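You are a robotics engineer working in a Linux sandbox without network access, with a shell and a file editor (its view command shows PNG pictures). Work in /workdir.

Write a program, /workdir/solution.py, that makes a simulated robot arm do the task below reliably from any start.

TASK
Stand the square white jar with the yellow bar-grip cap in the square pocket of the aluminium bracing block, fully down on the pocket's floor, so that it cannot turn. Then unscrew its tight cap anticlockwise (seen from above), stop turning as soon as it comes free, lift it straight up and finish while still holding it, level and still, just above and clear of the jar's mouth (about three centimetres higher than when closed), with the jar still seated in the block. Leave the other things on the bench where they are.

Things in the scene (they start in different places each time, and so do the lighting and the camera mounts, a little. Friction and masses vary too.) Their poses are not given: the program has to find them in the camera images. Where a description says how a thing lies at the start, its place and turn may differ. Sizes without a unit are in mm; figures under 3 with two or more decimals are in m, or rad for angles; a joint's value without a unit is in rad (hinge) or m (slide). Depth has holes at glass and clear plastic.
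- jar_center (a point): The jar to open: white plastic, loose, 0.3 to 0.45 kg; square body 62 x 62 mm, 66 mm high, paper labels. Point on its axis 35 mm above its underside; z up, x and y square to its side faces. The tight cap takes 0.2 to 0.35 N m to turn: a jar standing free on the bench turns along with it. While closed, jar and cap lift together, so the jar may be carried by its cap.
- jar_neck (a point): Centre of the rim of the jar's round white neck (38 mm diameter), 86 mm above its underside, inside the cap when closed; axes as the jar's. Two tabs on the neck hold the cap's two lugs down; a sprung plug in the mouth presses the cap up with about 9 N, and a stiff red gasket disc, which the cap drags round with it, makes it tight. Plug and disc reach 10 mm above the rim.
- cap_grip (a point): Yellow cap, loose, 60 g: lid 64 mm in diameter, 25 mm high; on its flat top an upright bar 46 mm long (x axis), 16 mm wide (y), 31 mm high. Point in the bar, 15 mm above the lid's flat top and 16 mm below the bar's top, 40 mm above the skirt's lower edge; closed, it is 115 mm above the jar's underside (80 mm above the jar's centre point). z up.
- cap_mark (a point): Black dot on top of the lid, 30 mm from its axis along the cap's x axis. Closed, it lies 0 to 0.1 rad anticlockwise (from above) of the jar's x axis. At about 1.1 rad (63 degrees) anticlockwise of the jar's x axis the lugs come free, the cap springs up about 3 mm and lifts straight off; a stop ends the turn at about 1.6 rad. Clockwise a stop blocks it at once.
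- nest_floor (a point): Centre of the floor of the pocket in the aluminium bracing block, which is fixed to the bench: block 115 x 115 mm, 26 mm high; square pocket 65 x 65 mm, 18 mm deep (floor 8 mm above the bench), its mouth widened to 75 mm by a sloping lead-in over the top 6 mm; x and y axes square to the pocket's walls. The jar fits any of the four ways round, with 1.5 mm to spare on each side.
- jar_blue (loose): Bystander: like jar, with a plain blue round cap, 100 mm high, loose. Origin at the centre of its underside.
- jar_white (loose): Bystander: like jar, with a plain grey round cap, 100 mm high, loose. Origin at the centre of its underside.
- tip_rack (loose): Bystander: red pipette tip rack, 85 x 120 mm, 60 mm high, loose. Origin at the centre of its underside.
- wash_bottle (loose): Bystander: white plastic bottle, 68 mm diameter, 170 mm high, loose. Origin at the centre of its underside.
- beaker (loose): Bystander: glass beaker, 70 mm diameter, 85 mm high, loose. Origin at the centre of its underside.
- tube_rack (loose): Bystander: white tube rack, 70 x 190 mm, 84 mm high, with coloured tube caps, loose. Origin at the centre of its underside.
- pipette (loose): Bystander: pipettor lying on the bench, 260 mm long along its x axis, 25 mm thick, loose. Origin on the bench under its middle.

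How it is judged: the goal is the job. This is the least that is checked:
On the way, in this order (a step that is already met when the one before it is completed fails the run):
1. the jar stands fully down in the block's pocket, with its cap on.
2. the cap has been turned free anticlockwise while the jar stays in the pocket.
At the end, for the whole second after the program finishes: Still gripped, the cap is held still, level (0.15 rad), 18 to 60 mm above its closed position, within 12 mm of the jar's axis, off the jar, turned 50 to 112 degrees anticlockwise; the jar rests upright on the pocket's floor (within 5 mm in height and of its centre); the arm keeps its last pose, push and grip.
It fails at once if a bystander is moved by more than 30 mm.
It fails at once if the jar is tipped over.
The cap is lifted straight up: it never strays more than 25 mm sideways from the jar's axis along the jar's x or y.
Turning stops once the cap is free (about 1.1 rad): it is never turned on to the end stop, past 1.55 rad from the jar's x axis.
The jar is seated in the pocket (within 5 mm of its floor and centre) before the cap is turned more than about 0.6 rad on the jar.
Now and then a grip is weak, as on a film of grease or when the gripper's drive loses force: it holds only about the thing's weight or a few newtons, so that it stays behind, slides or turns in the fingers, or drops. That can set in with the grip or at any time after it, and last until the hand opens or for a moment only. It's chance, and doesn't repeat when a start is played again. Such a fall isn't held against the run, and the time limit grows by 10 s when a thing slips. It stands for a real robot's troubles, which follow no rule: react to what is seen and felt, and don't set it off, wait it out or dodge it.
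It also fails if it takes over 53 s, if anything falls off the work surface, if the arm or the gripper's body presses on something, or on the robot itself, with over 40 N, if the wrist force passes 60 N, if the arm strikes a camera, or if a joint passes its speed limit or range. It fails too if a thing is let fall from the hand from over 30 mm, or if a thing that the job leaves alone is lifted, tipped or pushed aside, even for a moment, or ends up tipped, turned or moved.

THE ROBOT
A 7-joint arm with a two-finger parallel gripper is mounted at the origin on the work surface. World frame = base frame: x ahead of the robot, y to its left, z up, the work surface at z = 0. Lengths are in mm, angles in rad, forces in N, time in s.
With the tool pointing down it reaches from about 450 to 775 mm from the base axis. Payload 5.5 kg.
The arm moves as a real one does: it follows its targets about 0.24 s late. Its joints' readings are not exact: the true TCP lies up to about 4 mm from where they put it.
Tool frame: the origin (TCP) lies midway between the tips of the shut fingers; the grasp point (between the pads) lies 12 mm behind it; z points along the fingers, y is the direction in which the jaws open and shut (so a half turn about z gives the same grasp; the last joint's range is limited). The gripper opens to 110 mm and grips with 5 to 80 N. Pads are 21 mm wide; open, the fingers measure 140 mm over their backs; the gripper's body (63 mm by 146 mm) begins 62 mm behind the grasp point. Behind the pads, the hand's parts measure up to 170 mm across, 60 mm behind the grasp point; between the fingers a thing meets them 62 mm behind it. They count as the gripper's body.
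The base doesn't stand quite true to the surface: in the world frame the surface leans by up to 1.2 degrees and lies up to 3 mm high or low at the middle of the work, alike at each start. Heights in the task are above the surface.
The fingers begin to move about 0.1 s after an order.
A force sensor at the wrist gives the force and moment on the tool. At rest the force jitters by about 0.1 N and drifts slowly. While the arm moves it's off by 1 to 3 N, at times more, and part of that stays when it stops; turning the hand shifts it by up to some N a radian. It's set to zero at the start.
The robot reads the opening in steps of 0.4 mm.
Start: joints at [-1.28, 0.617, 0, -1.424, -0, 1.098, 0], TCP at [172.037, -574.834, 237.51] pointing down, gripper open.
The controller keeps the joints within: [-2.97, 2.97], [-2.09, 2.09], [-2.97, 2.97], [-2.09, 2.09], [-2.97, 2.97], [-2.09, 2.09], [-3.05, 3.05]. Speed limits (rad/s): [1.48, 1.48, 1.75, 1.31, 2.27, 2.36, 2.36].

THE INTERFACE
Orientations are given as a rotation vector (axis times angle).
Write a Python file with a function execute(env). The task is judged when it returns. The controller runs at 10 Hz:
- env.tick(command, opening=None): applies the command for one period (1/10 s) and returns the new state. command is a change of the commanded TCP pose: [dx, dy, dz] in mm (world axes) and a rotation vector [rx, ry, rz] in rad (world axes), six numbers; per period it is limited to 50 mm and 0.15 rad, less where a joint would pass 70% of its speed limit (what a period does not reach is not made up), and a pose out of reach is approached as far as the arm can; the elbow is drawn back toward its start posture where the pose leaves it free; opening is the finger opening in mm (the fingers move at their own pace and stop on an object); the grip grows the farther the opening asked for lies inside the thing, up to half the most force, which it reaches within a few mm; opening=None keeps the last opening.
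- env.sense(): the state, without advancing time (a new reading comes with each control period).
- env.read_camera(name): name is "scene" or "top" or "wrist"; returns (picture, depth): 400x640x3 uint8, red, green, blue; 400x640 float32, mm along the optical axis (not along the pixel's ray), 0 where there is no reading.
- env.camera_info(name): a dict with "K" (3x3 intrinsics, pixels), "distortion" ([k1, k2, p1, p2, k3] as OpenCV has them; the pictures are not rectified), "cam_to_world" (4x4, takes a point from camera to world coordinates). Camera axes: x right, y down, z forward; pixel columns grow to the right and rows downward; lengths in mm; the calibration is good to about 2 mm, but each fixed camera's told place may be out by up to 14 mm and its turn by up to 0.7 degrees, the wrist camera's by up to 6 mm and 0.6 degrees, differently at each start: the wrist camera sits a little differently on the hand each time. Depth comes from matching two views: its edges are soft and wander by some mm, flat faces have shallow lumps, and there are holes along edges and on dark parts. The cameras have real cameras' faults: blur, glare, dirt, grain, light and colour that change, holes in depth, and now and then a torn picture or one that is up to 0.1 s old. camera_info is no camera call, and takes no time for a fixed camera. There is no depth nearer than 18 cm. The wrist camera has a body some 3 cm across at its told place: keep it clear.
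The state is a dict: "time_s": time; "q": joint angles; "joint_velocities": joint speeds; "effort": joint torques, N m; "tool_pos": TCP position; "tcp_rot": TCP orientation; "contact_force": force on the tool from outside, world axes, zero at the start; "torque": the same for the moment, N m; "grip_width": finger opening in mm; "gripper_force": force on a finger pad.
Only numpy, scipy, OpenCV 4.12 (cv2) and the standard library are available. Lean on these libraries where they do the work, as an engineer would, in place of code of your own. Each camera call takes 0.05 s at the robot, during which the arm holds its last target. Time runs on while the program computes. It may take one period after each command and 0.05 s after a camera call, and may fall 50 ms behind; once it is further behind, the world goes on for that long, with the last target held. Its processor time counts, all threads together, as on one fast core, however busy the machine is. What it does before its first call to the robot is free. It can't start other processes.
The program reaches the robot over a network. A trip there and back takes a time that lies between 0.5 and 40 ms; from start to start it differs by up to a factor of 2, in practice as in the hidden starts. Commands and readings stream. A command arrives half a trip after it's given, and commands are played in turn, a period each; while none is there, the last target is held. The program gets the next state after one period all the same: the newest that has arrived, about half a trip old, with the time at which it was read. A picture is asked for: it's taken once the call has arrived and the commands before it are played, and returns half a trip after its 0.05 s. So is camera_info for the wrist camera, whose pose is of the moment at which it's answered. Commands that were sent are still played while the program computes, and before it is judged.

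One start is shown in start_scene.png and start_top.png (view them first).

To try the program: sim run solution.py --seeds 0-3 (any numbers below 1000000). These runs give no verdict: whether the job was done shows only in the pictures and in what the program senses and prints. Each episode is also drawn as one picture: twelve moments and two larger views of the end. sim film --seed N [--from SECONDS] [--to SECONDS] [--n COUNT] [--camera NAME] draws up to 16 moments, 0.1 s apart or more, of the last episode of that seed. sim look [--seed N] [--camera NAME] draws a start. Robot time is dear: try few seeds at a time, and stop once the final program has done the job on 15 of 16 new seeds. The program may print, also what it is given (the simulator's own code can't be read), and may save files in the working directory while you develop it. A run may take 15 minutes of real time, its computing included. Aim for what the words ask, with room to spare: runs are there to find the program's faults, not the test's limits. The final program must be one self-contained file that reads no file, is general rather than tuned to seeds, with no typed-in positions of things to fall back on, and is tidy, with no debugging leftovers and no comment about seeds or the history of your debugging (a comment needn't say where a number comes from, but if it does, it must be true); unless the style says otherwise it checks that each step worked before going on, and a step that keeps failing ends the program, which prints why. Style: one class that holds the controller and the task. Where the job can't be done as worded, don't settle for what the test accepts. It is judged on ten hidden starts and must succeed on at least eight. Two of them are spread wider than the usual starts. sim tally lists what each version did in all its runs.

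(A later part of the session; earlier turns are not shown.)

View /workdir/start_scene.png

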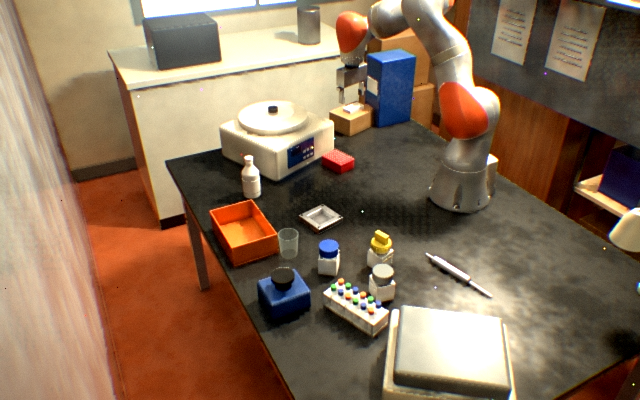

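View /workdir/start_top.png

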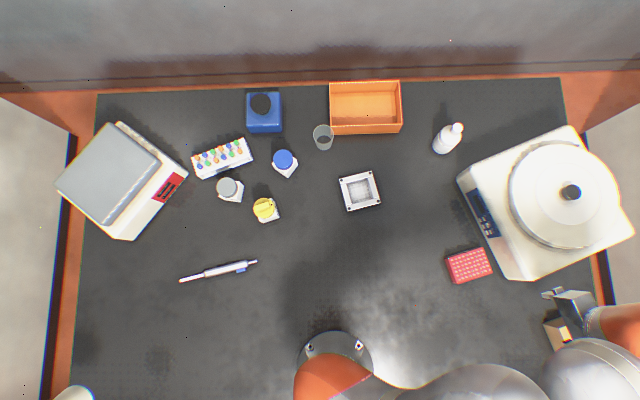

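```bash
cd /workdir; cat > solution.py <<'E'
"""Stand the yellow-capped jar in the bracing block, unscrew its cap and hold it above the jar.

Lengths are in mm, angles in rad, forces in N. Places on the bench are complex numbers x + iy.
"""
from types import SimpleNamespace

import cv2
import numpy as np
from scipy import ndimage
from scipy.optimize import least_squares
from scipy.spatial.transform import Rotation

# The things
BLOCK_HALF, BLOCK_TOP, POCKET_HALF, POCKET_FLOOR = 57.5, 26.0, 32.5, 8.0
JAR_HALF, LID_RADIUS, LID_TOP, BAR_TOP = 31.0, 32.0, 100.0, 131.0
BAR_LENGTH, BAR_WIDTH = 46.0, 16.0

# The hand
TRAVEL_HEIGHT, VIEW_HEIGHT = 310.0, 200.0
TIP_GAP = 6.0
OPEN, SHUT = 50.0, 4.0

# The map of the bench
MAP_ORIGIN, MAP_CELL, MAP_SHAPE = 200 - 650j, 5.0, (140, 260)


class Failure(Exception):
    """A step did not work."""


def wrap(angle, period):
    return (angle + period / 2) % period - period / 2


def planar(points):
    return points[..., 0] + 1j * points[..., 1]


def box_distance(places, centre, yaw, half_x, half_y):
    local = (places - centre) * np.exp(-1j * yaw)
    return np.maximum(abs(local.real) - half_x, abs(local.imag) - half_y)


class JarOpener:
    def __init__(self, env):
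        self.env = env
        self.rays = {}
        self.camera_fix = np.eye(4)
        self.tilt = Rotation.identity()
        self.state = env.sense()
        self.adopt_pose()

    # ---------------------------------------------------------------- motion

    def orientation(self, yaw):
        return self.tilt * Rotation.from_euler("xz", [np.pi, yaw])

    def adopt_pose(self):
        """Take the measured pose of the resting arm as the commanded one."""
        self.place, self.z = planar(self.state["tool_pos"]), self.state["tool_pos"][2]
        self.rotation = Rotation.from_rotvec(self.state["tcp_rot"])
        self.yaw = self.hand_yaw()

    def hand_yaw(self):
        """Measured heading of the tool's x axis, unwrapped by way of the last joint."""
        x_axis = Rotation.from_rotvec(self.state["tcp_rot"]).apply([1, 0, 0])
        rough = np.angle(planar(self.state["tool_pos"])) + np.pi - self.state["q"][6]
        return rough + wrap(np.angle(planar(x_axis)) - rough, 2 * np.pi)

    def tick(self, shift=0j, rise=0.0, turn=0.0, opening=None):
        self.place, self.z, self.yaw = self.place + shift, self.z + rise, self.yaw + turn
        rotation = self.orientation(self.yaw)
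        command = np.r_[shift.real, shift.imag, rise, (rotation * self.rotation.inv()).as_rotvec()]
        self.rotation = rotation
        self.state = self.env.tick(command, opening)

    def hold(self, periods, opening=None):
        for _ in range(periods):
            self.tick(opening=opening)

    def move(self, place, z, yaw, speed=35.0, opening=None):
        """Swing round the base to a pose; speed is in mm per period."""
        start, z0, yaw0 = self.place, self.z, self.yaw
        swing, reach = np.angle(place / start), abs(place) - abs(start)
        periods = int(np.ceil(max(np.hypot(abs(place - start), z - z0) / speed, np.hypot(reach, z - z0) / 20,
                                  abs(yaw - yaw0) / 0.14, abs(yaw - yaw0 - swing) / 0.14, 1)))
        for share in np.arange(1, periods + 1) / periods:
            point = (abs(start) + share * reach) * np.exp(1j * (np.angle(start) + share * swing))
            self.tick(point - self.place, z0 + share * (z - z0) - self.z, yaw0 + share * (yaw - yaw0) - self.yaw, opening)

    def settle(self):
        self.hold(5)
        for _ in range(10):
            if abs(self.state["joint_velocities"]).max() < 0.012:
                break
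            self.tick()

    def wrench(self):
        return np.r_[self.state["contact_force"], self.state["torque"]]

    def resting_wrench(self):
        samples = []
        for _ in range(2):
            self.tick()
            samples.append(self.wrench())
        return np.mean(samples, axis=0)

    # ---------------------------------------------------------------- vision

    def view(self, name):
        info = self.env.camera_info(name)
        picture, depth = self.env.read_camera(name)
        if name not in self.rays:
            pixels = np.dstack(np.meshgrid(np.arange(640), np.arange(400))).astype(np.float32)
            flat = cv2.undistortPoints(pixels.reshape(-1, 1, 2), info["K"], info["distortion"])
            self.rays[name] = np.dstack([flat.reshape(400, 640, 2), np.ones((400, 640), np.float32)])
        pose = info["cam_to_world"] @ self.camera_fix if name == "wrist" else info["cam_to_world"]
        depth = cv2.medianBlur(depth, 3)
        points = cv2.transform(self.rays[name] * depth[..., None], pose[:3])
        valid = depth > 0
        sample = points[::4, ::4][valid[::4, ::4]]
        sample = sample[(abs(sample[:, 2]) < 40) & (abs(planar(sample) - 550) < 450)]
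        if len(sample) < 500:
            raise Failure(f"the {name} camera does not see the bench")
        design = np.c_[sample[:, :2], np.ones(len(sample))]
        plane = np.array([0, 0, np.median(sample[:, 2])])
        for band in (15, 8, 5, 3, 3):
            near = abs(design @ plane - sample[:, 2]) < band
            plane = np.linalg.lstsq(design[near], sample[near, 2], rcond=None)[0]
        height = np.where(valid, points @ np.float32([-plane[0], -plane[1], 1]) - np.float32(plane[2]), np.float32(0))
        return SimpleNamespace(picture=picture, valid=valid, places=planar(points), height=height, plane=plane,
                               pose=pose, K=info["K"], distortion=info["distortion"], yaw=self.yaw)

    @staticmethod
    def bench_z(view, place):
        return view.plane @ [place.real, place.imag, 1]

    @staticmethod
    def yellow(picture):
        hsv = cv2.cvtColor(cv2.GaussianBlur(picture, (3, 3), 0), cv2.COLOR_RGB2HSV)
        return cv2.inRange(hsv, (16, 70, 50), (38, 255, 255)) > 0

    @staticmethod
    def largest(mask, least, what):
        count, labels, stats, _ = cv2.connectedComponentsWithStats(mask.astype(np.uint8))
        if count < 2 or stats[1:, cv2.CC_STAT_AREA].max() < least:
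            raise Failure(f"{what} is not in sight")
        return labels == 1 + np.argmax(stats[1:, cv2.CC_STAT_AREA])

    def outline(self, view, mask, height):
        """Places of the outer edge of a mask that shows a level face at the given height."""
        mask = cv2.morphologyEx(mask.astype(np.uint8), cv2.MORPH_CLOSE, np.ones((3, 3)))
        contours = cv2.findContours(mask, cv2.RETR_EXTERNAL, cv2.CHAIN_APPROX_NONE)[0]
        if not contours:
            raise Failure("no outline to fit")
        u, v = max(contours, key=cv2.contourArea)[:, 0].T
        rays, eye = self.rays["wrist"][v, u] @ view.pose[:3, :3].T, view.pose[:3, 3]
        normal = np.r_[-view.plane[:2], 1]
        return planar(eye + rays * ((view.plane[2] + height - eye @ normal) / (rays @ normal))[:, None])

    @staticmethod
    def fit_box(edge, half_x, half_y, what):
        centre, size, degrees = cv2.minAreaRect(np.float32(np.c_[edge.real, edge.imag]))
        guess = [*centre, np.radians(degrees + 90 * (size[0] < size[1])), 0]
        fit = least_squares(lambda p: box_distance(edge, planar(p), p[2], half_x, half_y) - p[3], guess, loss="cauchy")
        if abs(fit.x[3]) > 2.5 or np.mean(abs(fit.fun) < 2) < 0.7:
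            raise Failure(f"the outline of {what} has the wrong shape")
        return planar(fit.x), fit.x[2]

    @staticmethod
    def height_map(view, shift=0j):
        """Greatest height seen over each cell of the bench; -inf where nothing is seen."""
        cells = (view.places[view.valid] + shift - MAP_ORIGIN) / MAP_CELL
        i, j = np.rint(cells.real).astype(int), np.rint(cells.imag).astype(int)
        inside = (i >= 0) & (i < MAP_SHAPE[0]) & (j >= 0) & (j < MAP_SHAPE[1])
        heights = np.full(MAP_SHAPE[0] * MAP_SHAPE[1], -np.inf, np.float32)
        np.maximum.at(heights, (i * MAP_SHAPE[1] + j)[inside], view.height[view.valid][inside])
        return heights.reshape(MAP_SHAPE)

    def spot_cap(self, view):
        """Rough place of the cap: the largest yellow patch at the height of a cap."""
        mask = self.yellow(view.picture) & (view.height > 80) & (view.height < 175) & (abs(view.places - 550) < 500)
        places = view.places[self.largest(mask, 40, "the yellow cap")]
        return np.median(places.real) + 1j * np.median(places.imag)

    def spot_block(self, view):
        """Rough place of the block: the best match of its shape in the height map."""
        heights = np.clip(self.height_map(view), 0, 60)
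        grid = MAP_CELL * (np.arange(-15, 16)[:, None] + 1j * np.arange(-15, 16))
        matches = []
        for yaw in np.radians(np.arange(0, 90, 10)):
            ring = box_distance(grid, 0, yaw, 0, 0)
            shape = np.select([ring < POCKET_HALF, ring < BLOCK_HALF], [POCKET_FLOOR, BLOCK_TOP]).astype(np.float32)
            shape = cv2.GaussianBlur(shape, (0, 0), 1)
            error, _, (j, i), _ = cv2.minMaxLoc(cv2.matchTemplate(heights, shape, cv2.TM_SQDIFF))
            matches.append((error / np.sum(shape ** 2), i, j))
        error, i, j = min(matches)
        if error > 0.45:
            raise Failure("the block is not in sight")
        return MAP_ORIGIN + MAP_CELL * (i + 15 + 1j * (j + 15))

    def measure_block(self, near):
        view = self.view("wrist")
        top = (abs(view.height - BLOCK_TOP) < 8) & (abs(view.places - near) < 115)
        place, yaw = self.fit_box(self.outline(view, top, BLOCK_TOP), BLOCK_HALF, BLOCK_HALF, "the block")
        return SimpleNamespace(place=place, yaw=yaw, floor=self.bench_z(view, place) + POCKET_FLOOR, view=view)

    def measure_jar(self):
        """Place and heading of the cap, height of the lid, and the cap's turn on the square body."""
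        view = self.view("wrist")
        distance = abs(view.places - self.spot_cap(view))
        cap = (distance < 45) & (view.height > 80)
        bar_top = np.percentile(view.height[cap], 90)
        bar = cap & (view.height > bar_top - 9)
        place, yaw = self.fit_box(self.outline(view, bar, bar_top), BAR_LENGTH / 2, BAR_WIDTH / 2, "the bar")
        distance = abs(view.places - place)
        lid = np.median(view.height[(distance < LID_RADIUS - 3) & (abs(view.height - bar_top + BAR_TOP - LID_TOP) < 6)])
        edge = self.outline(view, (distance < LID_RADIUS + 6) & (view.height > lid - 10), lid)
        fit = least_squares(lambda p: abs(edge - planar(p)) - p[2], [place.real, place.imag, LID_RADIUS], loss="cauchy")
        if not abs(planar(fit.x) - place) < 5:
            raise Failure("the bar does not stand upright over the middle of the lid")
        place = (place + planar(fit.x)) / 2
        above_base = view.height - (lid - LID_TOP)
        sides = view.places[(distance < 48) & (above_base > 20) & (above_base < 58)]
        twist = 0.05
        if len(sides) > 100:
            twist = least_squares(lambda p: box_distance(sides, place, yaw - p[0], JAR_HALF, JAR_HALF) - p[1],
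                                  [twist, 0], loss="soft_l1").x[0]
        return SimpleNamespace(place=place, yaw=yaw, base=lid - LID_TOP, lid_z=self.bench_z(view, place) + lid,
                               twist=np.clip(twist, 0.015, 0.085), view=view)

    def retry(self, step, *arguments):
        """Repeat a look that a bad picture has spoilt."""
        for _ in range(3):
            try:
                return step(*arguments)
            except Failure:
                self.tick()
        return step(*arguments)

    def calibrate(self, first, second):
        """Find the wrist camera's mounting error from two looks at the block with the hand turned between them.

        What turns with the hand is the camera's error; the rest is the block's place and the bench's slope.
        """
        design = np.array([[1, np.exp(1j * look.view.yaw)] for look in (first, second)])
        place, offset = np.linalg.solve(design, [first.place, second.place])
        slope, skew = np.linalg.solve(design, [planar(first.view.plane), planar(second.view.plane)])
        offset, skew = offset * design[1, 1], skew * design[1, 1]
        fix = np.eye(4)
        fix[:3, :3] = Rotation.from_rotvec([-skew.imag, skew.real, 0]).as_matrix()
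        seen = np.array([second.place.real, second.place.imag, second.floor + BLOCK_TOP - POCKET_FLOOR])
        fix[:3, 3] = seen - [offset.real, offset.imag, 0] - fix[:3, :3] @ seen
        self.camera_fix = np.linalg.inv(second.view.pose) @ fix @ second.view.pose
        self.tilt = Rotation.from_rotvec([slope.imag, -slope.real, 0])
        self.block = SimpleNamespace(place=place, yaw=second.yaw + wrap(first.yaw - second.yaw, np.pi / 2) / 2,
                                     floor=(first.floor + second.floor) / 2)


def execute(env):
    JarOpener(env).run()
E
cat > exp1.py <<'E'
import pickle,os
LOG=[];SN=[]
class Exp(JarOpener):
    def tick(s,*a,**k):
        super().tick(*a,**k);LOG.append((s.tag,s.place,s.z,s.yaw,s.hand_yaw(),s.state))
    def snap(s): SN.append((s.tag,s.env.camera_info('wrist'),s.env.read_camera('wrist'),s.state))
    def run(s):
        s.tag='look'
        v=s.view('top');cap=s.spot_cap(v);blk=s.spot_block(v)
        s.move(s.place,310,s.yaw)
        az=np.angle(blk)+np.pi
        s.move(blk*np.exp(-.25j),310,az-1.);s.move(blk,200,az-1.);s.settle();a=s.measure_block(blk)
        s.move(a.place,200,az+1.);s.settle();b=s.measure_block(blk);s.calibrate(a,b)
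        c=s.measure_block(blk);print(a.place,b.place,c.place,s.block,c.view.plane,s.tilt.as_rotvec())
        s.move(cap,200,np.angle(cap)+np.pi+.5,opening=OPEN);s.settle();j=s.measure_jar();print(j.place,j.yaw,j.base,j.lid_z,j.twist)
        mid=np.angle(j.place)+np.pi;yaw=mid+wrap(j.yaw-mid,np.pi)
        s.move(j.place,200,yaw);s.settle();j=s.measure_jar();print(j.place,j.yaw,j.base,j.lid_z,j.twist)
        s.tag='down';s.move(j.place,j.lid_z+14,yaw);s.move(j.place,j.lid_z+6,yaw,2);s.settle()
        s.tag='grip';s.hold(9,SHUT);s.snap();z0=s.z
        s.tag='lift';s.move(s.place,z0+15,yaw,4);s.settle();s.snap();s.move(s.place,z0+125,yaw,15)
        mid=np.angle(blk)+np.pi-.6;yaw=mid+wrap(s.block.yaw+j.twist-mid,np.pi/2)
        zs=z0-j.lid_z+LID_TOP+s.block.floor
        s.tag='carry';s.move(s.block.place,s.z,yaw,15);s.move(s.place,zs+24,yaw,15);s.settle();s.snap();w0=s.resting_wrench()
        s.tag='seat';print('zs',zs)
        while s.z>zs-5 and (s.wrench()-w0)[2]<5:
            w=s.wrench()-w0
            s.tick(0.03*planar(w)*(abs(planar(w))>1.5),rise=-1.5 if s.z>zs+4 else -.5)
        s.hold(6);s.snap();s.tag='turn';y0=s.yaw
        while s.yaw-y0<1.27 and abs(s.wrench()[:3]).max()<35:
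            w=s.wrench()-w0
            s.tick(0.03*planar(w)*(abs(planar(w))>1.5),turn=.05 if s.yaw-y0<.85 else .02)
        s.hold(6);s.snap();s.tag='up'
        for k in range(16):s.tick(rise=2)
        s.hold(6);s.snap()
def execute(env):
    try: Exp(env).run()
    finally: pickle.dump((LOG,SN),open('/workdir/data/e.pkl','wb'))
E
cat > show.py <<'E'
import pickle,sys,numpy as np
L=pickle.load(open(sys.argv[1],'rb'))[0]
for tag,p,z,y,hy,s in L:
    if tag in sys.argv[2:]:
        f=s['contact_force'];t=s['torque'];P=s['tool_pos']
        print(f"{tag[:6]:6} {s['time_s']:5.1f} c {p.real:6.1f} {p.imag:6.1f} {z:5.1f} {y:5.3f} m {P[0]:6.1f} {P[1]:6.1f} {P[2]:5.1f} {hy:5.3f} F {f[0]:5.1f} {f[1]:5.1f} {f[2]:5.1f} T {t[0]:5.2f} {t[1]:5.2f} {t[2]:5.2f} g {s['grip_width']:4.1f} {s['gripper_force']:3.0f}")
E
cat solution.py exp1.py > run.py; sim run run.py --seeds 3; python3 show.py data/e.pkl down grip lift carry seat turn up
```

```text
seed 3: ran (29.92 s)
  peaks (forces smoothed over 0.04 s; joint_speed as a share of its limit): {'wrist_N': 9.9, 'joint_speed': 0.52}
  printed:
    (528.3095390280647-46.20109152920646j) (529.4308818256789-44.612585877404285j) (528.2971955714017-45.248288113354924j) namespace(place=np.complex128(528.3602265521757-45.046835738165775j), yaw=np.float64(1.6511132661900187), floor=np.float64(12.062085885042512)) [ 0.00839238  0.00785863 -0.04776522] [ 0.00774098 -0.00832754  0.        ]
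    (635.6538541452375+171.78454073854806j) 0.43277036369611344 0.79411316 107.07965929307618 0.08231049573612104
    (636.4020979671703+172.01750223452564j) 0.4096199054455831 0.78736115 107.02684414970867 0.055263288813826944
    zs 118.0620858850425
seed 3 drawn, picture: /workdir/pics/film_5_3.png
1 run
down    10.9 c  635.8  171.8 180.3 3.574 m  635.7  171.8 200.0 3.575 F  -0.4  -0.2   0.3 T -0.01  0.02  0.00 g 50.0   0
down    11.0 c  636.0  171.9 160.5 3.574 m  635.9  171.9 196.1 3.574 F   0.1  -0.2   1.8 T -0.00  0.02 -0.00 g 50.0   0
down    11.1 c  636.2  172.0 140.8 3.574 m  636.1  171.9 184.6 3.574 F  -0.6  -0.2   0.0 T -0.00  0.02 -0.00 g 50.0   0
down    11.2 c  636.4  172.0 121.0 3.574 m  636.3  172.0 168.5 3.574 F   0.1   0.8   0.0 T -0.01  0.02  0.00 g 50.0   0
down    11.3 c  636.4  172.0 119.0 3.574 m  636.6  172.0 150.5 3.574 F  -0.8  -0.1  -1.2 T -0.00  0.01 -0.01 g 50.0   0
down    11.4 c  636.4  172.0 117.0 3.574 m  636.5  172.0 134.9 3.574 F  -0.2  -0.1  -2.3 T -0.01  0.02  0.00 g 50.0   0
down    11.5 c  636.4  172.0 115.0 3.574 m  636.4  172.0 125.7 3.574 F  -0.8  -0.2  -1.1 T  0.00  0.02  0.00 g 50.0   0
down    11.6 c  636.4  172.0 113.0 3.574 m  636.4  172.0 120.5 3.574 F  -0.3  -0.1  -0.6 T -0.00  0.02  0.00 g 50.0   0
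down    11.7 c  636.4  172.0 113.0 3.574 m  636.4  172.0 117.1 3.574 F  -0.2   0.2  -0.4 T -0.01  0.02 -0.00 g 50.0   0
down    11.8 c  636.4  172.0 113.0 3.574 m  636.4  172.0 114.9 3.574 F  -0.6  -0.0  -0.5 T -0.00  0.02 -0.00 g 50.0   0
down    11.9 c  636.4  172.0 113.0 3.574 m  636.4  172.0 113.8 3.574 F   0.0  -0.0  -0.3 T -0.01  0.02 -0.00 g 50.0   0
down    12.0 c  636.4  172.0 113.0 3.574 m  636.4  172.0 113.4 3.574 F  -0.1   0.0  -0.4 T -0.01  0.02 -0.00 g 50.0   0
down    12.1 c  636.4  172.0 113.0 3.574 m  636.4  172.0 113.2 3.574 F  -0.2  -0.1  -0.2 T -0.00  0.02  0.00 g 50.0   0
grip    12.2 c  636.4  172.0 113.0 3.574 m  636.4  172.0 113.1 3.574 F  -0.2  -0.1  -0.1 T -0.00  0.02 -0.00 g 50.0   0
grip    12.3 c  636.4  172.0 113.0 3.574 m  636.4  172.0 113.1 3.574 F  -0.2  -0.0  -0.2 T -0.00  0.02 -0.00 g 33.1   0
grip    12.4 c  636.4  172.0 113.0 3.574 m  636.4  172.0 113.1 3.574 F   0.1  -0.3  -0.0 T -0.00 -0.04  0.01 g 15.8  40
grip    12.5 c  636.4  172.0 113.0 3.574 m  636.4  172.0 113.0 3.574 F   0.2  -0.4   0.1 T  0.00 -0.02  0.00 g 15.8  40
grip    12.6 c  636.4  172.0 113.0 3.574 m  636.4  172.0 113.0 3.574 F   0.0  -0.3  -0.0 T -0.00 -0.02  0.01 g 15.8  40
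grip    12.7 c  636.4  172.0 113.0 3.574 m  636.4  172.0 113.0 3.574 F   0.1  -0.3   0.1 T  0.01 -0.02  0.00 g 15.8  40
grip    12.8 c  636.4  172.0 113.0 3.574 m  636.4  172.0 113.0 3.574 F   0.1  -0.4   0.2 T  0.01 -0.02  0.00 g 15.8  40
grip    12.9 c  636.4  172.0 113.0 3.574 m  636.4  172.0 113.0 3.574 F   0.1  -0.5  -0.0 T  0.00 -0.02  0.01 g 15.8  40
grip    13.0 c  636.4  172.0 113.0 3.574 m  636.4  172.0 113.0 3.574 F   0.1  -0.4   0.0 T  0.00 -0.02 -0.00 g 15.8  40
lift    13.2 c  636.4  172.0 116.8 3.574 m  636.4  172.0 113.1 3.574 F   0.1  -0.4  -0.3 T  0.02 -0.03  0.01 g 15.8  40
lift    13.3 c  636.4  172.0 120.5 3.574 m  636.2  172.0 113.6 3.574 F  -0.7  -0.3  -5.7 T  0.05  0.05  0.00 g 15.8  40
lift    13.4 c  636.4  172.0 124.3 3.574 m  636.2  172.0 115.7 3.574 F  -0.2  -0.2  -5.4 T  0.00  0.01 -0.00 g 15.8  40
lift    13.5 c  636.4  172.0 128.0 3.574 m  636.2  172.0 118.8 3.574 F   0.4   0.3  -5.5 T  0.01  0.01  0.00 g 15.8  40
lift    13.6 c  636.4  172.0 128.0 3.574 m  636.2  172.0 122.2 3.574 F  -0.2  -0.3  -6.2 T  0.00  0.02  0.00 g 15.8  40
lift    13.7 c  636.4  172.0 128.0 3.574 m  636.3  172.0 125.1 3.574 F  -0.4  -0.2  -4.8 T -0.00  0.01 -0.00 g 15.8  40
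lift    13.8 c  636.4  172.0 128.0 3.574 m  636.3  172.0 126.6 3.574 F  -0.3  -0.3  -4.6 T -0.00  0.01 -0.00 g 15.8  40
lift    13.9 c  636.4  172.0 128.0 3.574 m  636.3  172.0 127.3 3.574 F  -0.2  -0.2  -5.2 T  0.00  0.01 -0.00 g 15.8  40
lift    14.0 c  636.4  172.0 128.0 3.574 m  636.3  172.0 127.6 3.574 F  -0.3  -0.1  -5.1 T  0.01  0.01  0.01 g 15.8  40
lift    14.2 c  636.4  172.0 141.8 3.574 m  636.2  172.0 127.8 3.574 F  -0.1   0.1  -5.9 T  0.01 -0.01 -0.00 g 15.8  40
lift    14.3 c  636.4  172.0 155.5 3.574 m  636.1  172.0 130.5 3.574 F   0.0   0.3  -7.1 T  0.00  0.02 -0.00 g 15.8  40
lift    14.4 c  636.4  172.0 169.3 3.574 m  636.2  172.0 138.5 3.574 F  -0.3  -0.0  -5.8 T  0.01  0.02 -0.00 g 15.8  40
lift    14.5 c  636.4  172.0 183.0 3.574 m  636.3  172.0 149.6 3.574 F   0.3   0.4  -5.9 T  0.01  0.01 -0.00 g 15.8  40
lift    14.6 c  636.4  172.0 196.8 3.574 m  636.4  172.0 162.3 3.574 F  -0.1  -0.7  -5.3 T -0.00  0.01  0.00 g 15.8  40
lift    14.7 c  636.4  172.0 210.5 3.574 m  636.5  172.0 175.5 3.574 F  -0.5  -0.3  -5.8 T -0.00  0.01  0.00 g 15.8  40
lift    14.8 c  636.4  172.0 224.3 3.574 m  636.5  172.0 189.1 3.574 F  -0.3  -0.0  -5.2 T -0.00  0.01  0.01 g 15.8  40
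lift    14.9 c  636.4  172.0 238.0 3.574 m  636.5  172.1 202.8 3.574 F  -0.4  -0.6  -4.8 T  0.00  0.01 -0.00 g 15.8  40
carry   15.0 c  632.4  157.1 238.0 3.464 m  636.5  172.0 216.5 3.574 F  -0.2   0.5  -5.1 T  0.05  0.01  0.01 g 15.8  40
carry   15.1 c  628.1  142.4 238.0 3.355 m  635.8  169.1 227.5 3.551 F  -0.1   1.3  -3.3 T  0.18 -0.05  0.01 g 15.8  40
carry   15.2 c  623.5  127.9 238.0 3.245 m  633.4  160.5 233.2 3.488 F   0.9   1.2  -3.7 T  0.10 -0.03  0.00 g 15.8  40
carry   15.3 c  618.5  113.7 238.0 3.135 m  629.9  148.5 235.8 3.399 F  -1.3  -0.5  -4.7 T  0.04 -0.01  0.00 g 15.8  40
carry   15.4 c  613.2   99.8 238.0 3.025 m  625.7  135.1 236.9 3.299 F   1.2   1.7  -5.5 T  0.01 -0.00  0.00 g 15.8  40
carry   15.5 c  607.7   86.1 238.0 2.915 m  621.1  121.3 237.4 3.193 F   0.7   0.2  -4.3 T  0.01 -0.00  0.00 g 15.8  40
carry   15.6 c  601.8   72.7 238.0 2.805 m  616.0  107.4 237.6 3.085 F  -0.2   0.2  -6.3 T  0.00 -0.00 -0.00 g 15.8  40
carry   15.7 c  595.6   59.6 238.0 2.695 m  610.6   93.7 237.7 2.976 F   1.2  -0.3  -5.4 T -0.00 -0.00 -0.00 g 15.8  40
carry   15.8 c  589.1   46.8 238.0 2.585 m  604.9   80.2 237.8 2.866 F   1.1   0.2  -6.2 T -0.01  0.00  0.00 g 15.8  40
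carry   15.9 c  582.4   34.2 238.0 2.476 m  598.9   66.9 237.8 2.756 F   0.4  -0.2  -6.0 T -0.01 -0.00 -0.00 g 15.8  40
carry   16.0 c  575.4   22.0 238.0 2.366 m  592.6   53.9 237.8 2.646 F   1.1  -1.0  -6.3 T -0.01  0.00  0.01 g 15.8  40
carry   16.1 c  568.1   10.0 238.0 2.256 m  586.0   41.2 237.8 2.536 F  -1.5  -0.1  -6.4 T -0.01 -0.00  0.01 g 15.8  40
carry   16.2 c  560.6   -1.6 238.0 2.146 m  579.2   28.7 237.8 2.426 F   0.3  -1.1  -5.6 T -0.01 -0.00 -0.00 g 15.8  40
carry   16.3 c  552.9  -13.0 238.0 2.036 m  572.1   16.6 237.9 2.317 F  -0.2  -0.5  -3.8 T -0.01  0.00  0.00 g 15.8  40
carry   16.4 c  544.9  -24.0 238.0 1.926 m  564.7    4.8 237.8 2.207 F  -1.1  -0.8  -4.5 T -0.02 -0.00  0.00 g 15.8  40
carry   16.5 c  536.7  -34.7 238.0 1.816 m  557.1   -6.7 237.9 2.097 F  -0.1  -0.3  -5.7 T -0.02  0.01  0.00 g 15.8  40
carry   16.6 c  528.4  -45.0 238.0 1.706 m  549.2  -17.9 237.9 1.987 F  -0.0   0.5  -4.6 T -0.02  0.00  0.01 g 15.8  40
carry   16.7 c  528.4  -45.0 224.3 1.706 m  541.2  -28.8 237.9 1.877 F  -0.9  -1.5  -3.6 T -0.05  0.06 -0.00 g 15.8  40
carry   16.8 c  528.4  -45.0 210.6 1.706 m  534.8  -37.3 235.1 1.790 F  -0.5  -0.6  -3.7 T -0.15  0.10 -0.02 g 15.8  40
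carry   16.9 c  528.4  -45.0 196.9 1.706 m  531.3  -41.6 227.1 1.744 F  -1.0   0.1  -5.1 T -0.09  0.06 -0.01 g 15.8  40
carry   17.0 c  528.4  -45.0 183.2 1.706 m  529.7  -43.6 216.0 1.723 F  -0.1  -0.8  -4.3 T -0.04  0.03 -0.00 g 15.8  40
carry   17.1 c  528.4  -45.0 169.5 1.706 m  529.0  -44.5 203.3 1.713 F  -0.1   0.8  -4.1 T -0.03  0.03  0.00 g 15.8  40
carry   17.2 c  528.4  -45.0 155.8 1.706 m  528.7  -44.8 190.2 1.709 F   0.7   0.5  -5.3 T -0.01  0.01 -0.00 g 15.8  40
carry   17.3 c  528.4  -45.0 142.1 1.706 m  528.6  -45.0 176.7 1.708 F   0.7  -0.4  -5.9 T -0.02  0.01 -0.00 g 15.8  40
carry   17.4 c  528.4  -45.0 142.1 1.706 m  528.6  -45.1 163.1 1.707 F   0.4  -0.7  -6.1 T -0.01 -0.01 -0.00 g 15.8  40
carry   17.5 c  528.4  -45.0 142.1 1.706 m  528.4  -45.1 152.2 1.707 F  -0.2   0.1  -7.9 T -0.01  0.03  0.01 g 15.8  40
carry   17.6 c  528.4  -45.0 142.1 1.706 m  528.2  -45.1 146.4 1.707 F  -0.1   0.3  -6.2 T -0.01  0.01 -0.00 g 15.8  40
carry   17.7 c  528.4  -45.0 142.1 1.706 m  528.2  -45.1 143.8 1.706 F   0.4  -0.2  -5.2 T -0.01  0.01 -0.00 g 15.8  40
carry   17.8 c  528.4  -45.0 142.1 1.706 m  528.2  -45.0 142.7 1.706 F   0.2   0.2  -5.2 T -0.01  0.01  0.00 g 15.8  40
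carry   17.9 c  528.4  -45.0 142.1 1.706 m  528.2  -45.0 142.2 1.706 F  -0.0   0.0  -5.2 T -0.01  0.00  0.00 g 15.8  40
carry   18.0 c  528.4  -45.0 142.1 1.706 m  528.2  -45.0 142.0 1.706 F   0.1   0.1  -5.2 T -0.01  0.01  0.00 g 15.8  40
carry   18.1 c  528.4  -45.0 142.1 1.706 m  528.2  -45.0 142.0 1.706 F   0.1   0.1  -5.1 T -0.01  0.01 -0.00 g 15.8  40
carry   18.2 c  528.4  -45.0 142.1 1.706 m  528.2  -45.0 141.9 1.706 F   0.2  -0.1  -5.1 T -0.02  0.02 -0.01 g 15.8  40
carry   18.3 c  528.4  -45.0 142.1 1.706 m  528.2  -45.0 141.9 1.706 F   0.2   0.2  -5.0 T -0.01  0.01  0.01 g 15.8  40
carry   18.4 c  528.4  -45.0 142.1 1.706 m  528.2  -45.0 141.9 1.706 F   0.1  -0.1  -5.0 T -0.01  0.01 -0.00 g 15.8  40
carry   18.5 c  528.4  -45.0 142.1 1.706 m  528.2  -45.0 141.9 1.706 F   0.2  -0.1  -5.0 T -0.01  0.01 -0.00 g 15.8  40
carry   18.6 c  528.4  -45.0 142.1 1.706 m  528.2  -45.0 141.9 1.706 F   0.2   0.0  -4.9 T -0.01  0.01 -0.00 g 15.8  40
carry   18.7 c  528.4  -45.0 142.1 1.706 m  528.2  -45.0 141.9 1.706 F   0.1   0.1  -5.1 T -0.02  0.01  0.01 g 15.8  40
carry   18.8 c  528.4  -45.0 142.1 1.706 m  528.2  -45.0 141.9 1.706 F   0.2   0.1  -5.1 T -0.01  0.01  0.00 g 15.8  40
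carry   19.0 c  528.4  -45.0 142.1 1.706 m  528.2  -45.0 141.9 1.706 F   0.3  -0.0  -5.0 T -0.01  0.01  0.00 g 15.8  40
carry   19.1 c  528.4  -45.0 142.1 1.706 m  528.2  -45.0 141.9 1.706 F   0.2  -0.0  -5.1 T -0.02  0.01  0.00 g 15.8  40
seat    19.2 c  528.4  -45.0 140.6 1.706 m  528.2  -45.0 141.9 1.706 F   0.2  -0.0  -5.1 T -0.02  0.01 -0.00 g 15.8  40
seat    19.3 c  528.4  -45.0 139.1 1.706 m  528.2  -45.0 141.6 1.706 F   0.2   0.0  -4.8 T -0.02  0.00  0.00 g 15.8  40
seat    19.4 c  528.4  -45.0 137.6 1.706 m  528.2  -45.0 140.7 1.706 F   0.3  -0.4  -5.0 T -0.01  0.01 -0.00 g 15.8  40
seat    19.5 c  528.4  -45.0 136.1 1.706 m  528.2  -45.0 139.5 1.706 F   0.2  -0.4  -5.2 T -0.02  0.01  0.01 g 15.8  40
seat    19.6 c  528.4  -45.0 134.6 1.706 m  528.2  -45.0 138.1 1.706 F   0.2  -0.2  -4.9 T -0.01  0.01  0.00 g 15.8  40
seat    19.7 c  528.4  -45.0 133.1 1.706 m  528.2  -45.0 136.7 1.706 F   0.5   0.0  -5.0 T -0.01  0.01 -0.00 g 15.8  40
seat    19.8 c  528.4  -45.0 131.6 1.706 m  528.2  -45.0 135.2 1.706 F   0.5  -0.4  -4.9 T -0.01  0.01 -0.00 g 15.8  40
seat    19.9 c  528.4  -45.0 130.1 1.706 m  528.2  -45.0 133.7 1.706 F   0.0   0.2  -4.8 T -0.02  0.01 -0.01 g 15.8  40
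seat    20.0 c  528.4  -45.0 128.6 1.706 m  528.2  -45.0 132.2 1.706 F  -0.1   0.4  -4.8 T -0.01  0.01  0.00 g 15.8  40
seat    20.1 c  528.4  -45.0 127.1 1.706 m  528.3  -45.2 130.8 1.706 F   0.5  -3.1  -1.8 T -0.81 -0.04  0.06 g 15.8  40
seat    20.2 c  528.4  -45.1 125.6 1.706 m  528.3  -45.2 129.3 1.706 F   0.3  -2.6  -4.9 T -0.83 -0.09  0.07 g 15.8  40
seat    20.3 c  528.4  -45.2 124.1 1.706 m  528.3  -45.3 127.8 1.706 F   0.1  -2.5  -4.8 T -0.87 -0.06  0.08 g 15.8  40
seat    20.4 c  528.4  -45.3 122.6 1.706 m  528.3  -45.3 126.3 1.706 F  -0.1  -2.8  -4.8 T -0.84 -0.06  0.08 g 15.8  40
seat    20.5 c  528.4  -45.4 121.1 1.706 m  528.3  -45.4 124.8 1.706 F   0.1  -2.6  -4.3 T -0.80 -0.06  0.07 g 15.8  40
seat    20.6 c  528.4  -45.5 120.6 1.706 m  528.3  -45.4 123.3 1.706 F   0.3  -2.4  -4.5 T -0.74 -0.05  0.07 g 15.8  40
seat    20.7 c  528.4  -45.5 120.1 1.706 m  528.2  -45.5 122.0 1.706 F  -0.1  -2.6  -4.8 T -0.68 -0.04  0.06 g 15.8  40
seat    20.8 c  528.3  -45.6 119.6 1.706 m  528.3  -45.6 121.0 1.706 F   0.2  -2.1  -4.7 T -0.61 -0.04  0.06 g 15.8  40
seat    20.9 c  528.3  -45.7 119.1 1.706 m  528.2  -45.6 120.4 1.706 F   0.2  -1.8  -4.6 T -0.54 -0.03  0.05 g 15.8  40
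seat    21.0 c  528.3  -45.7 118.6 1.706 m  528.2  -45.7 119.8 1.706 F   0.2  -1.4  -4.7 T -0.48 -0.03  0.04 g 15.8  40
seat    21.1 c  528.3  -45.7 118.1 1.706 m  528.2  -45.7 119.2 1.706 F   0.1  -1.3  -4.7 T -0.42 -0.02  0.04 g 15.8  40
seat    21.2 c  528.3  -45.7 117.6 1.706 m  528.2  -45.8 118.7 1.706 F  -1.0  -2.3   1.3 T -0.56  0.22  0.06 g 15.8  40
seat    21.3 c  528.3  -45.7 117.6 1.706 m  528.3  -45.9 118.5 1.706 F  -2.5  -2.0   7.9 T -0.41  0.53  0.02 g 15.8  40
seat    21.4 c  528.3  -45.7 117.6 1.706 m  528.3  -45.9 118.1 1.706 F  -2.7  -2.0   8.6 T -0.40  0.56  0.02 g 15.8  40
seat    21.5 c  528.3  -45.7 117.6 1.706 m  528.3  -45.8 117.9 1.706 F  -2.7  -1.9   8.8 T -0.40  0.57  0.03 g 15.8  40
seat    21.6 c  528.3  -45.7 117.6 1.706 m  528.3  -45.9 117.8 1.706 F  -2.8  -1.9   8.9 T -0.40  0.58  0.02 g 15.8  40
seat    21.7 c  528.3  -45.7 117.6 1.706 m  528.3  -45.9 117.8 1.706 F  -2.7  -2.0   8.9 T -0.41  0.59  0.03 g 15.8  40
seat    21.8 c  528.3  -45.7 117.6 1.706 m  528.3  -45.9 117.8 1.706 F  -2.7  -2.1   8.8 T -0.40  0.59  0.03 g 15.8  40
turn    22.0 c  528.3  -45.8 117.6 1.756 m  528.3  -45.9 117.8 1.706 F  -2.7  -2.1   9.0 T -0.41  0.59  0.02 g 15.8  40
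turn    22.1 c  528.2  -45.8 117.6 1.806 m  528.4  -45.9 117.8 1.717 F  -1.2  -1.7   8.8 T -0.25  0.32 -0.03 g 15.8  40
turn    22.2 c  528.1  -45.9 117.6 1.856 m  528.4  -45.8 117.8 1.746 F  -0.3  -0.5   8.6 T -0.08  0.11 -0.04 g 15.8  40
turn    22.3 c  528.1  -45.9 117.6 1.906 m  528.4  -45.9 117.8 1.786 F  -1.4  -0.3   9.0 T -0.10  0.17 -0.08 g 15.8  40
turn    22.4 c  528.1  -45.9 117.6 1.956 m  528.4  -45.9 117.8 1.832 F  -0.4  -0.9   9.1 T -0.25  0.02 -0.16 g 15.8  40
turn    22.5 c  528.1  -45.9 117.6 2.006 m  528.5  -46.1 117.8 1.880 F   1.6  -3.7   9.2 T -0.82 -0.43 -0.31 g 15.8  40
turn    22.6 c  528.1  -46.0 117.6 2.056 m  528.5  -46.2 117.8 1.929 F   1.3  -3.5   9.2 T -0.71 -0.21 -0.35 g 15.8  40
turn    22.7 c  528.1  -46.1 117.6 2.106 m  528.0  -46.2 117.7 1.979 F  -3.2  -2.3   9.4 T -0.43  0.72 -0.35 g 15.8  40
turn    22.8 c  528.0  -46.2 117.6 2.156 m  528.0  -46.1 117.7 2.029 F  -3.7  -1.4   8.9 T -0.26  0.78 -0.34 g 15.8  40
turn    22.9 c  527.9  -46.2 117.6 2.206 m  528.0  -46.2 117.7 2.079 F  -3.7  -0.4   9.4 T -0.16  0.77 -0.33 g 15.8  40
turn    23.0 c  527.8  -46.2 117.6 2.256 m  528.0  -46.2 117.7 2.129 F  -2.6  -0.7   8.8 T -0.11  0.70 -0.34 g 15.8  40
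turn    23.1 c  527.7  -46.3 117.6 2.306 m  527.9  -46.2 117.7 2.179 F  -3.1  -0.0   8.8 T -0.06  0.57 -0.34 g 15.8  40
turn    23.2 c  527.6  -46.3 117.6 2.356 m  527.9  -46.3 117.7 2.229 F  -2.0  -0.2   9.3 T -0.04  0.45 -0.34 g 15.8  40
turn    23.3 c  527.6  -46.3 117.6 2.406 m  527.8  -46.3 117.8 2.279 F  -0.8  -0.2   9.1 T -0.03  0.33 -0.34 g 15.8  40
turn    23.4 c  527.6  -46.3 117.6 2.456 m  527.8  -46.3 117.8 2.329 F  -0.9  -0.4   8.7 T -0.00  0.26 -0.35 g 15.8  40
turn    23.5 c  527.6  -46.3 117.6 2.506 m  527.8  -46.3 117.8 2.379 F  -1.2  -0.2   8.7 T  0.00  0.23 -0.34 g 15.8  40
turn    23.6 c  527.6  -46.3 117.6 2.556 m  527.7  -46.3 117.8 2.429 F  -1.0   0.1   9.0 T  0.03  0.24 -0.34 g 15.8  40
turn    23.7 c  527.6  -46.3 117.6 2.606 m  527.7  -46.3 117.8 2.479 F  -1.2  -0.3   9.0 T  0.01  0.25 -0.35 g 15.8  40
turn    23.8 c  527.6  -46.3 117.6 2.626 m  527.7  -46.3 117.8 2.529 F  -1.0   0.4   8.8 T -0.02  0.24 -0.35 g 15.8  40
turn    23.9 c  527.6  -46.3 117.6 2.646 m  527.7  -46.3 117.8 2.572 F  -0.8   0.4   9.2 T -0.02  0.23 -0.33 g 15.8  40
turn    24.0 c  527.6  -46.3 117.6 2.666 m  527.7  -46.3 117.8 2.605 F  -0.9   0.0   8.9 T -0.04  0.24 -0.33 g 15.8  40
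turn    24.1 c  527.6  -46.3 117.6 2.686 m  527.7  -46.3 117.8 2.631 F  -1.1  -0.0   9.0 T -0.05  0.24 -0.34 g 15.8  40
turn    24.2 c  527.6  -46.3 117.6 2.706 m  527.7  -46.3 117.8 2.653 F  -0.8  -0.3   8.8 T -0.06  0.24 -0.34 g 15.8  40
turn    24.3 c  527.6  -46.3 117.6 2.726 m  527.7  -46.3 117.8 2.674 F  -1.2  -0.3   8.6 T -0.05  0.26 -0.33 g 15.8  40
turn    24.4 c  527.6  -46.3 117.6 2.746 m  527.7  -46.3 117.8 2.695 F  -1.3   0.0   9.0 T -0.06  0.26 -0.34 g 15.8  40
turn    24.5 c  527.5  -46.3 117.6 2.766 m  527.7  -46.3 117.8 2.715 F  -1.5  -0.4   9.3 T -0.05  0.27 -0.34 g 15.8  40
turn    24.6 c  527.5  -46.3 117.6 2.786 m  527.7  -46.3 117.8 2.735 F  -1.1  -0.1   9.3 T -0.06  0.26 -0.33 g 15.8  40
turn    24.7 c  527.5  -46.3 117.6 2.806 m  527.7  -46.3 117.8 2.755 F  -0.5  -0.8   9.1 T -0.06  0.20 -0.33 g 15.8  40
turn    24.8 c  527.5  -46.3 117.6 2.826 m  527.7  -46.3 117.8 2.775 F  -1.0  -0.2   8.8 T -0.04  0.21 -0.33 g 15.8  40
turn    24.9 c  527.5  -46.3 117.6 2.846 m  527.6  -46.3 117.8 2.795 F  -0.8  -0.2   8.9 T -0.05  0.19 -0.33 g 15.8  40
turn    25.0 c  527.5  -46.3 117.6 2.866 m  527.6  -46.3 117.8 2.815 F  -0.9   0.2   9.1 T -0.04  0.20 -0.34 g 15.8  40
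turn    25.1 c  527.5  -46.3 117.6 2.886 m  527.6  -46.3 117.8 2.835 F  -0.7   0.1   8.9 T -0.05  0.19 -0.35 g 15.8  40
turn    25.2 c  527.5  -46.3 117.6 2.906 m  527.6  -46.3 117.8 2.855 F  -1.0  -0.2   9.1 T -0.05  0.19 -0.34 g 15.8  40
turn    25.3 c  527.5  -46.3 117.6 2.926 m  527.6  -46.3 117.8 2.875 F  -1.0  -0.6   9.2 T -0.06  0.18 -0.33 g 15.8  40
turn    25.4 c  527.5  -46.3 117.6 2.946 m  527.6  -46.3 117.8 2.895 F  -0.9   0.0   8.8 T -0.07  0.18 -0.33 g 15.8  40
turn    25.5 c  527.5  -46.3 117.6 2.966 m  527.6  -46.3 117.8 2.915 F  -1.0  -0.6   9.1 T -0.08  0.18 -0.35 g 15.8  40
turn    25.6 c  527.5  -46.3 117.6 2.986 m  527.6  -46.3 117.8 2.935 F  -0.9  -0.4   9.0 T -0.09  0.17 -0.35 g 15.8  40
turn    25.7 c  527.5  -46.3 117.6 2.986 m  527.6  -46.3 117.8 2.955 F  -1.0  -0.7   8.8 T -0.09  0.17 -0.34 g 15.8  40
turn    25.8 c  527.5  -46.3 117.6 2.986 m  527.6  -46.3 117.8 2.971 F  -0.7  -0.1   9.1 T -0.06  0.17 -0.33 g 15.8  40
turn    25.9 c  527.5  -46.3 117.6 2.986 m  527.6  -46.3 117.8 2.979 F  -0.7  -0.4   9.1 T -0.04  0.16 -0.34 g 15.8  40
turn    26.0 c  527.5  -46.3 117.6 2.986 m  527.6  -46.3 117.8 2.983 F  -0.7  -0.1   8.6 T -0.04  0.15 -0.33 g 15.8  40
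turn    26.1 c  527.5  -46.3 117.6 2.986 m  527.6  -46.3 117.8 2.985 F  -0.8  -0.1   8.8 T -0.02  0.16 -0.34 g 15.8  40
turn    26.2 c  527.5  -46.3 117.6 2.986 m  527.6  -46.3 117.8 2.986 F  -0.7  -0.1   8.9 T -0.02  0.15 -0.33 g 15.8  40
up      26.4 c  527.5  -46.3 119.6 2.986 m  527.6  -46.3 117.8 2.986 F  -0.6   0.0   8.5 T -0.00  0.14 -0.33 g 15.8  40
up      26.5 c  527.5  -46.3 121.6 2.986 m  527.6  -46.3 118.2 2.986 F  -1.0  -0.1   7.7 T  0.01  0.14 -0.33 g 15.8  40
up      26.6 c  527.5  -46.3 123.6 2.986 m  527.6  -46.3 119.3 2.986 F  -0.2  -0.0   5.9 T  0.01  0.09 -0.32 g 15.8  40
up      26.7 c  527.5  -46.3 125.6 2.986 m  527.6  -46.3 120.9 2.986 F  -0.0  -0.0   3.4 T -0.01  0.01 -0.32 g 15.8  40
up      26.8 c  527.5  -46.3 127.6 2.986 m  527.4  -46.3 122.5 2.986 F   1.3  -0.1  -3.6 T -0.04 -0.24 -0.24 g 15.8  40
up      26.9 c  527.5  -46.3 129.6 2.986 m  527.5  -46.3 124.5 2.986 F   0.6   0.1  -1.2 T -0.01 -0.12 -0.00 g 15.8  40
up      27.0 c  527.5  -46.3 131.6 2.986 m  527.5  -46.3 126.5 2.986 F   0.3  -0.1  -0.9 T -0.00 -0.06 -0.00 g 15.8  40
up      27.1 c  527.5  -46.3 133.6 2.986 m  527.5  -46.3 128.5 2.986 F   0.2  -0.1  -0.8 T -0.01 -0.00 -0.00 g 15.8  40
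up      27.2 c  527.5  -46.3 135.6 2.986 m  527.4  -46.3 130.4 2.986 F  -0.1   0.0  -1.1 T -0.00  0.02  0.00 g 15.8  40
up      27.3 c  527.5  -46.3 137.6 2.986 m  527.4  -46.3 132.4 2.986 F  -0.3   0.2  -0.9 T -0.01  0.01  0.00 g 15.8  40
up      27.4 c  527.5  -46.3 139.6 2.986 m  527.4  -46.3 134.4 2.986 F   0.1   0.2  -1.0 T -0.01  0.01 -0.00 g 15.8  40
up      27.5 c  527.5  -46.3 141.6 2.986 m  527.4  -46.3 136.4 2.986 F  -0.2   0.1  -1.5 T -0.01  0.01  0.00 g 15.8  40
up      27.6 c  527.5  -46.3 143.6 2.986 m  527.4  -46.3 138.4 2.986 F   0.5  -0.2  -1.1 T -0.01  0.01 -0.00 g 15.8  40
up      27.7 c  527.5  -46.3 145.6 2.986 m  527.4  -46.3 140.4 2.986 F   0.0  -0.4  -0.3 T -0.00  0.01  0.00 g 15.8  40
up      27.8 c  527.5  -46.3 147.6 2.986 m  527.4  -46.3 142.4 2.986 F  -0.0  -0.3  -0.6 T -0.01  0.01  0.00 g 15.8  40
up      27.9 c  527.5  -46.3 149.6 2.986 m  527.4  -46.3 144.4 2.986 F   0.2   0.2  -1.2 T -0.01  0.02 -0.00 g 15.8  40
up      28.0 c  527.5  -46.3 149.6 2.986 m  527.4  -46.3 146.4 2.986 F  -0.0  -0.0  -1.1 T -0.01  0.01  0.00 g 15.8  40
up      28.1 c  527.5  -46.3 149.6 2.986 m  527.4  -46.3 148.0 2.986 F  -0.0  -0.3  -0.8 T -0.00  0.01  0.01 g 15.8  40
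up      28.2 c  527.5  -46.3 149.6 2.986 m  527.5  -46.3 148.9 2.986 F  -0.0   0.0  -0.9 T -0.00  0.01 -0.00 g 15.8  40
up      28.3 c  527.5  -46.3 149.6 2.986 m  527.4  -46.3 149.3 2.986 F   0.0   0.0  -0.8 T -0.00  0.01  0.00 g 15.8  40
up      28.4 c  527.5  -46.3 149.6 2.986 m  527.4  -46.3 149.4 2.986 F   0.0   0.0  -0.8 T -0.00  0.01  0.00 g 15.8  40
up      28.5 c  527.5  -46.3 149.6 2.986 m  527.4  -46.3 149.5 2.986 F  -0.0   0.1  -0.7 T -0.00  0.01  0.00 g 15.8  40
```

View /workdir/pics/film_5_3.png

```bash
cd /workdir; python3 -c "
import pickle,cv2,numpy as np
L,S=pickle.load(open('data/e.pkl','rb'))
I=[s[2][0][...,::-1] for s in S]
cv2.imwrite('m.png',np.vstack([np.hstack(I[i:i+2]) for i in (0,2,4)]))"; cp data/e.pkl data/e3.pkl
```

View /workdir/m.png

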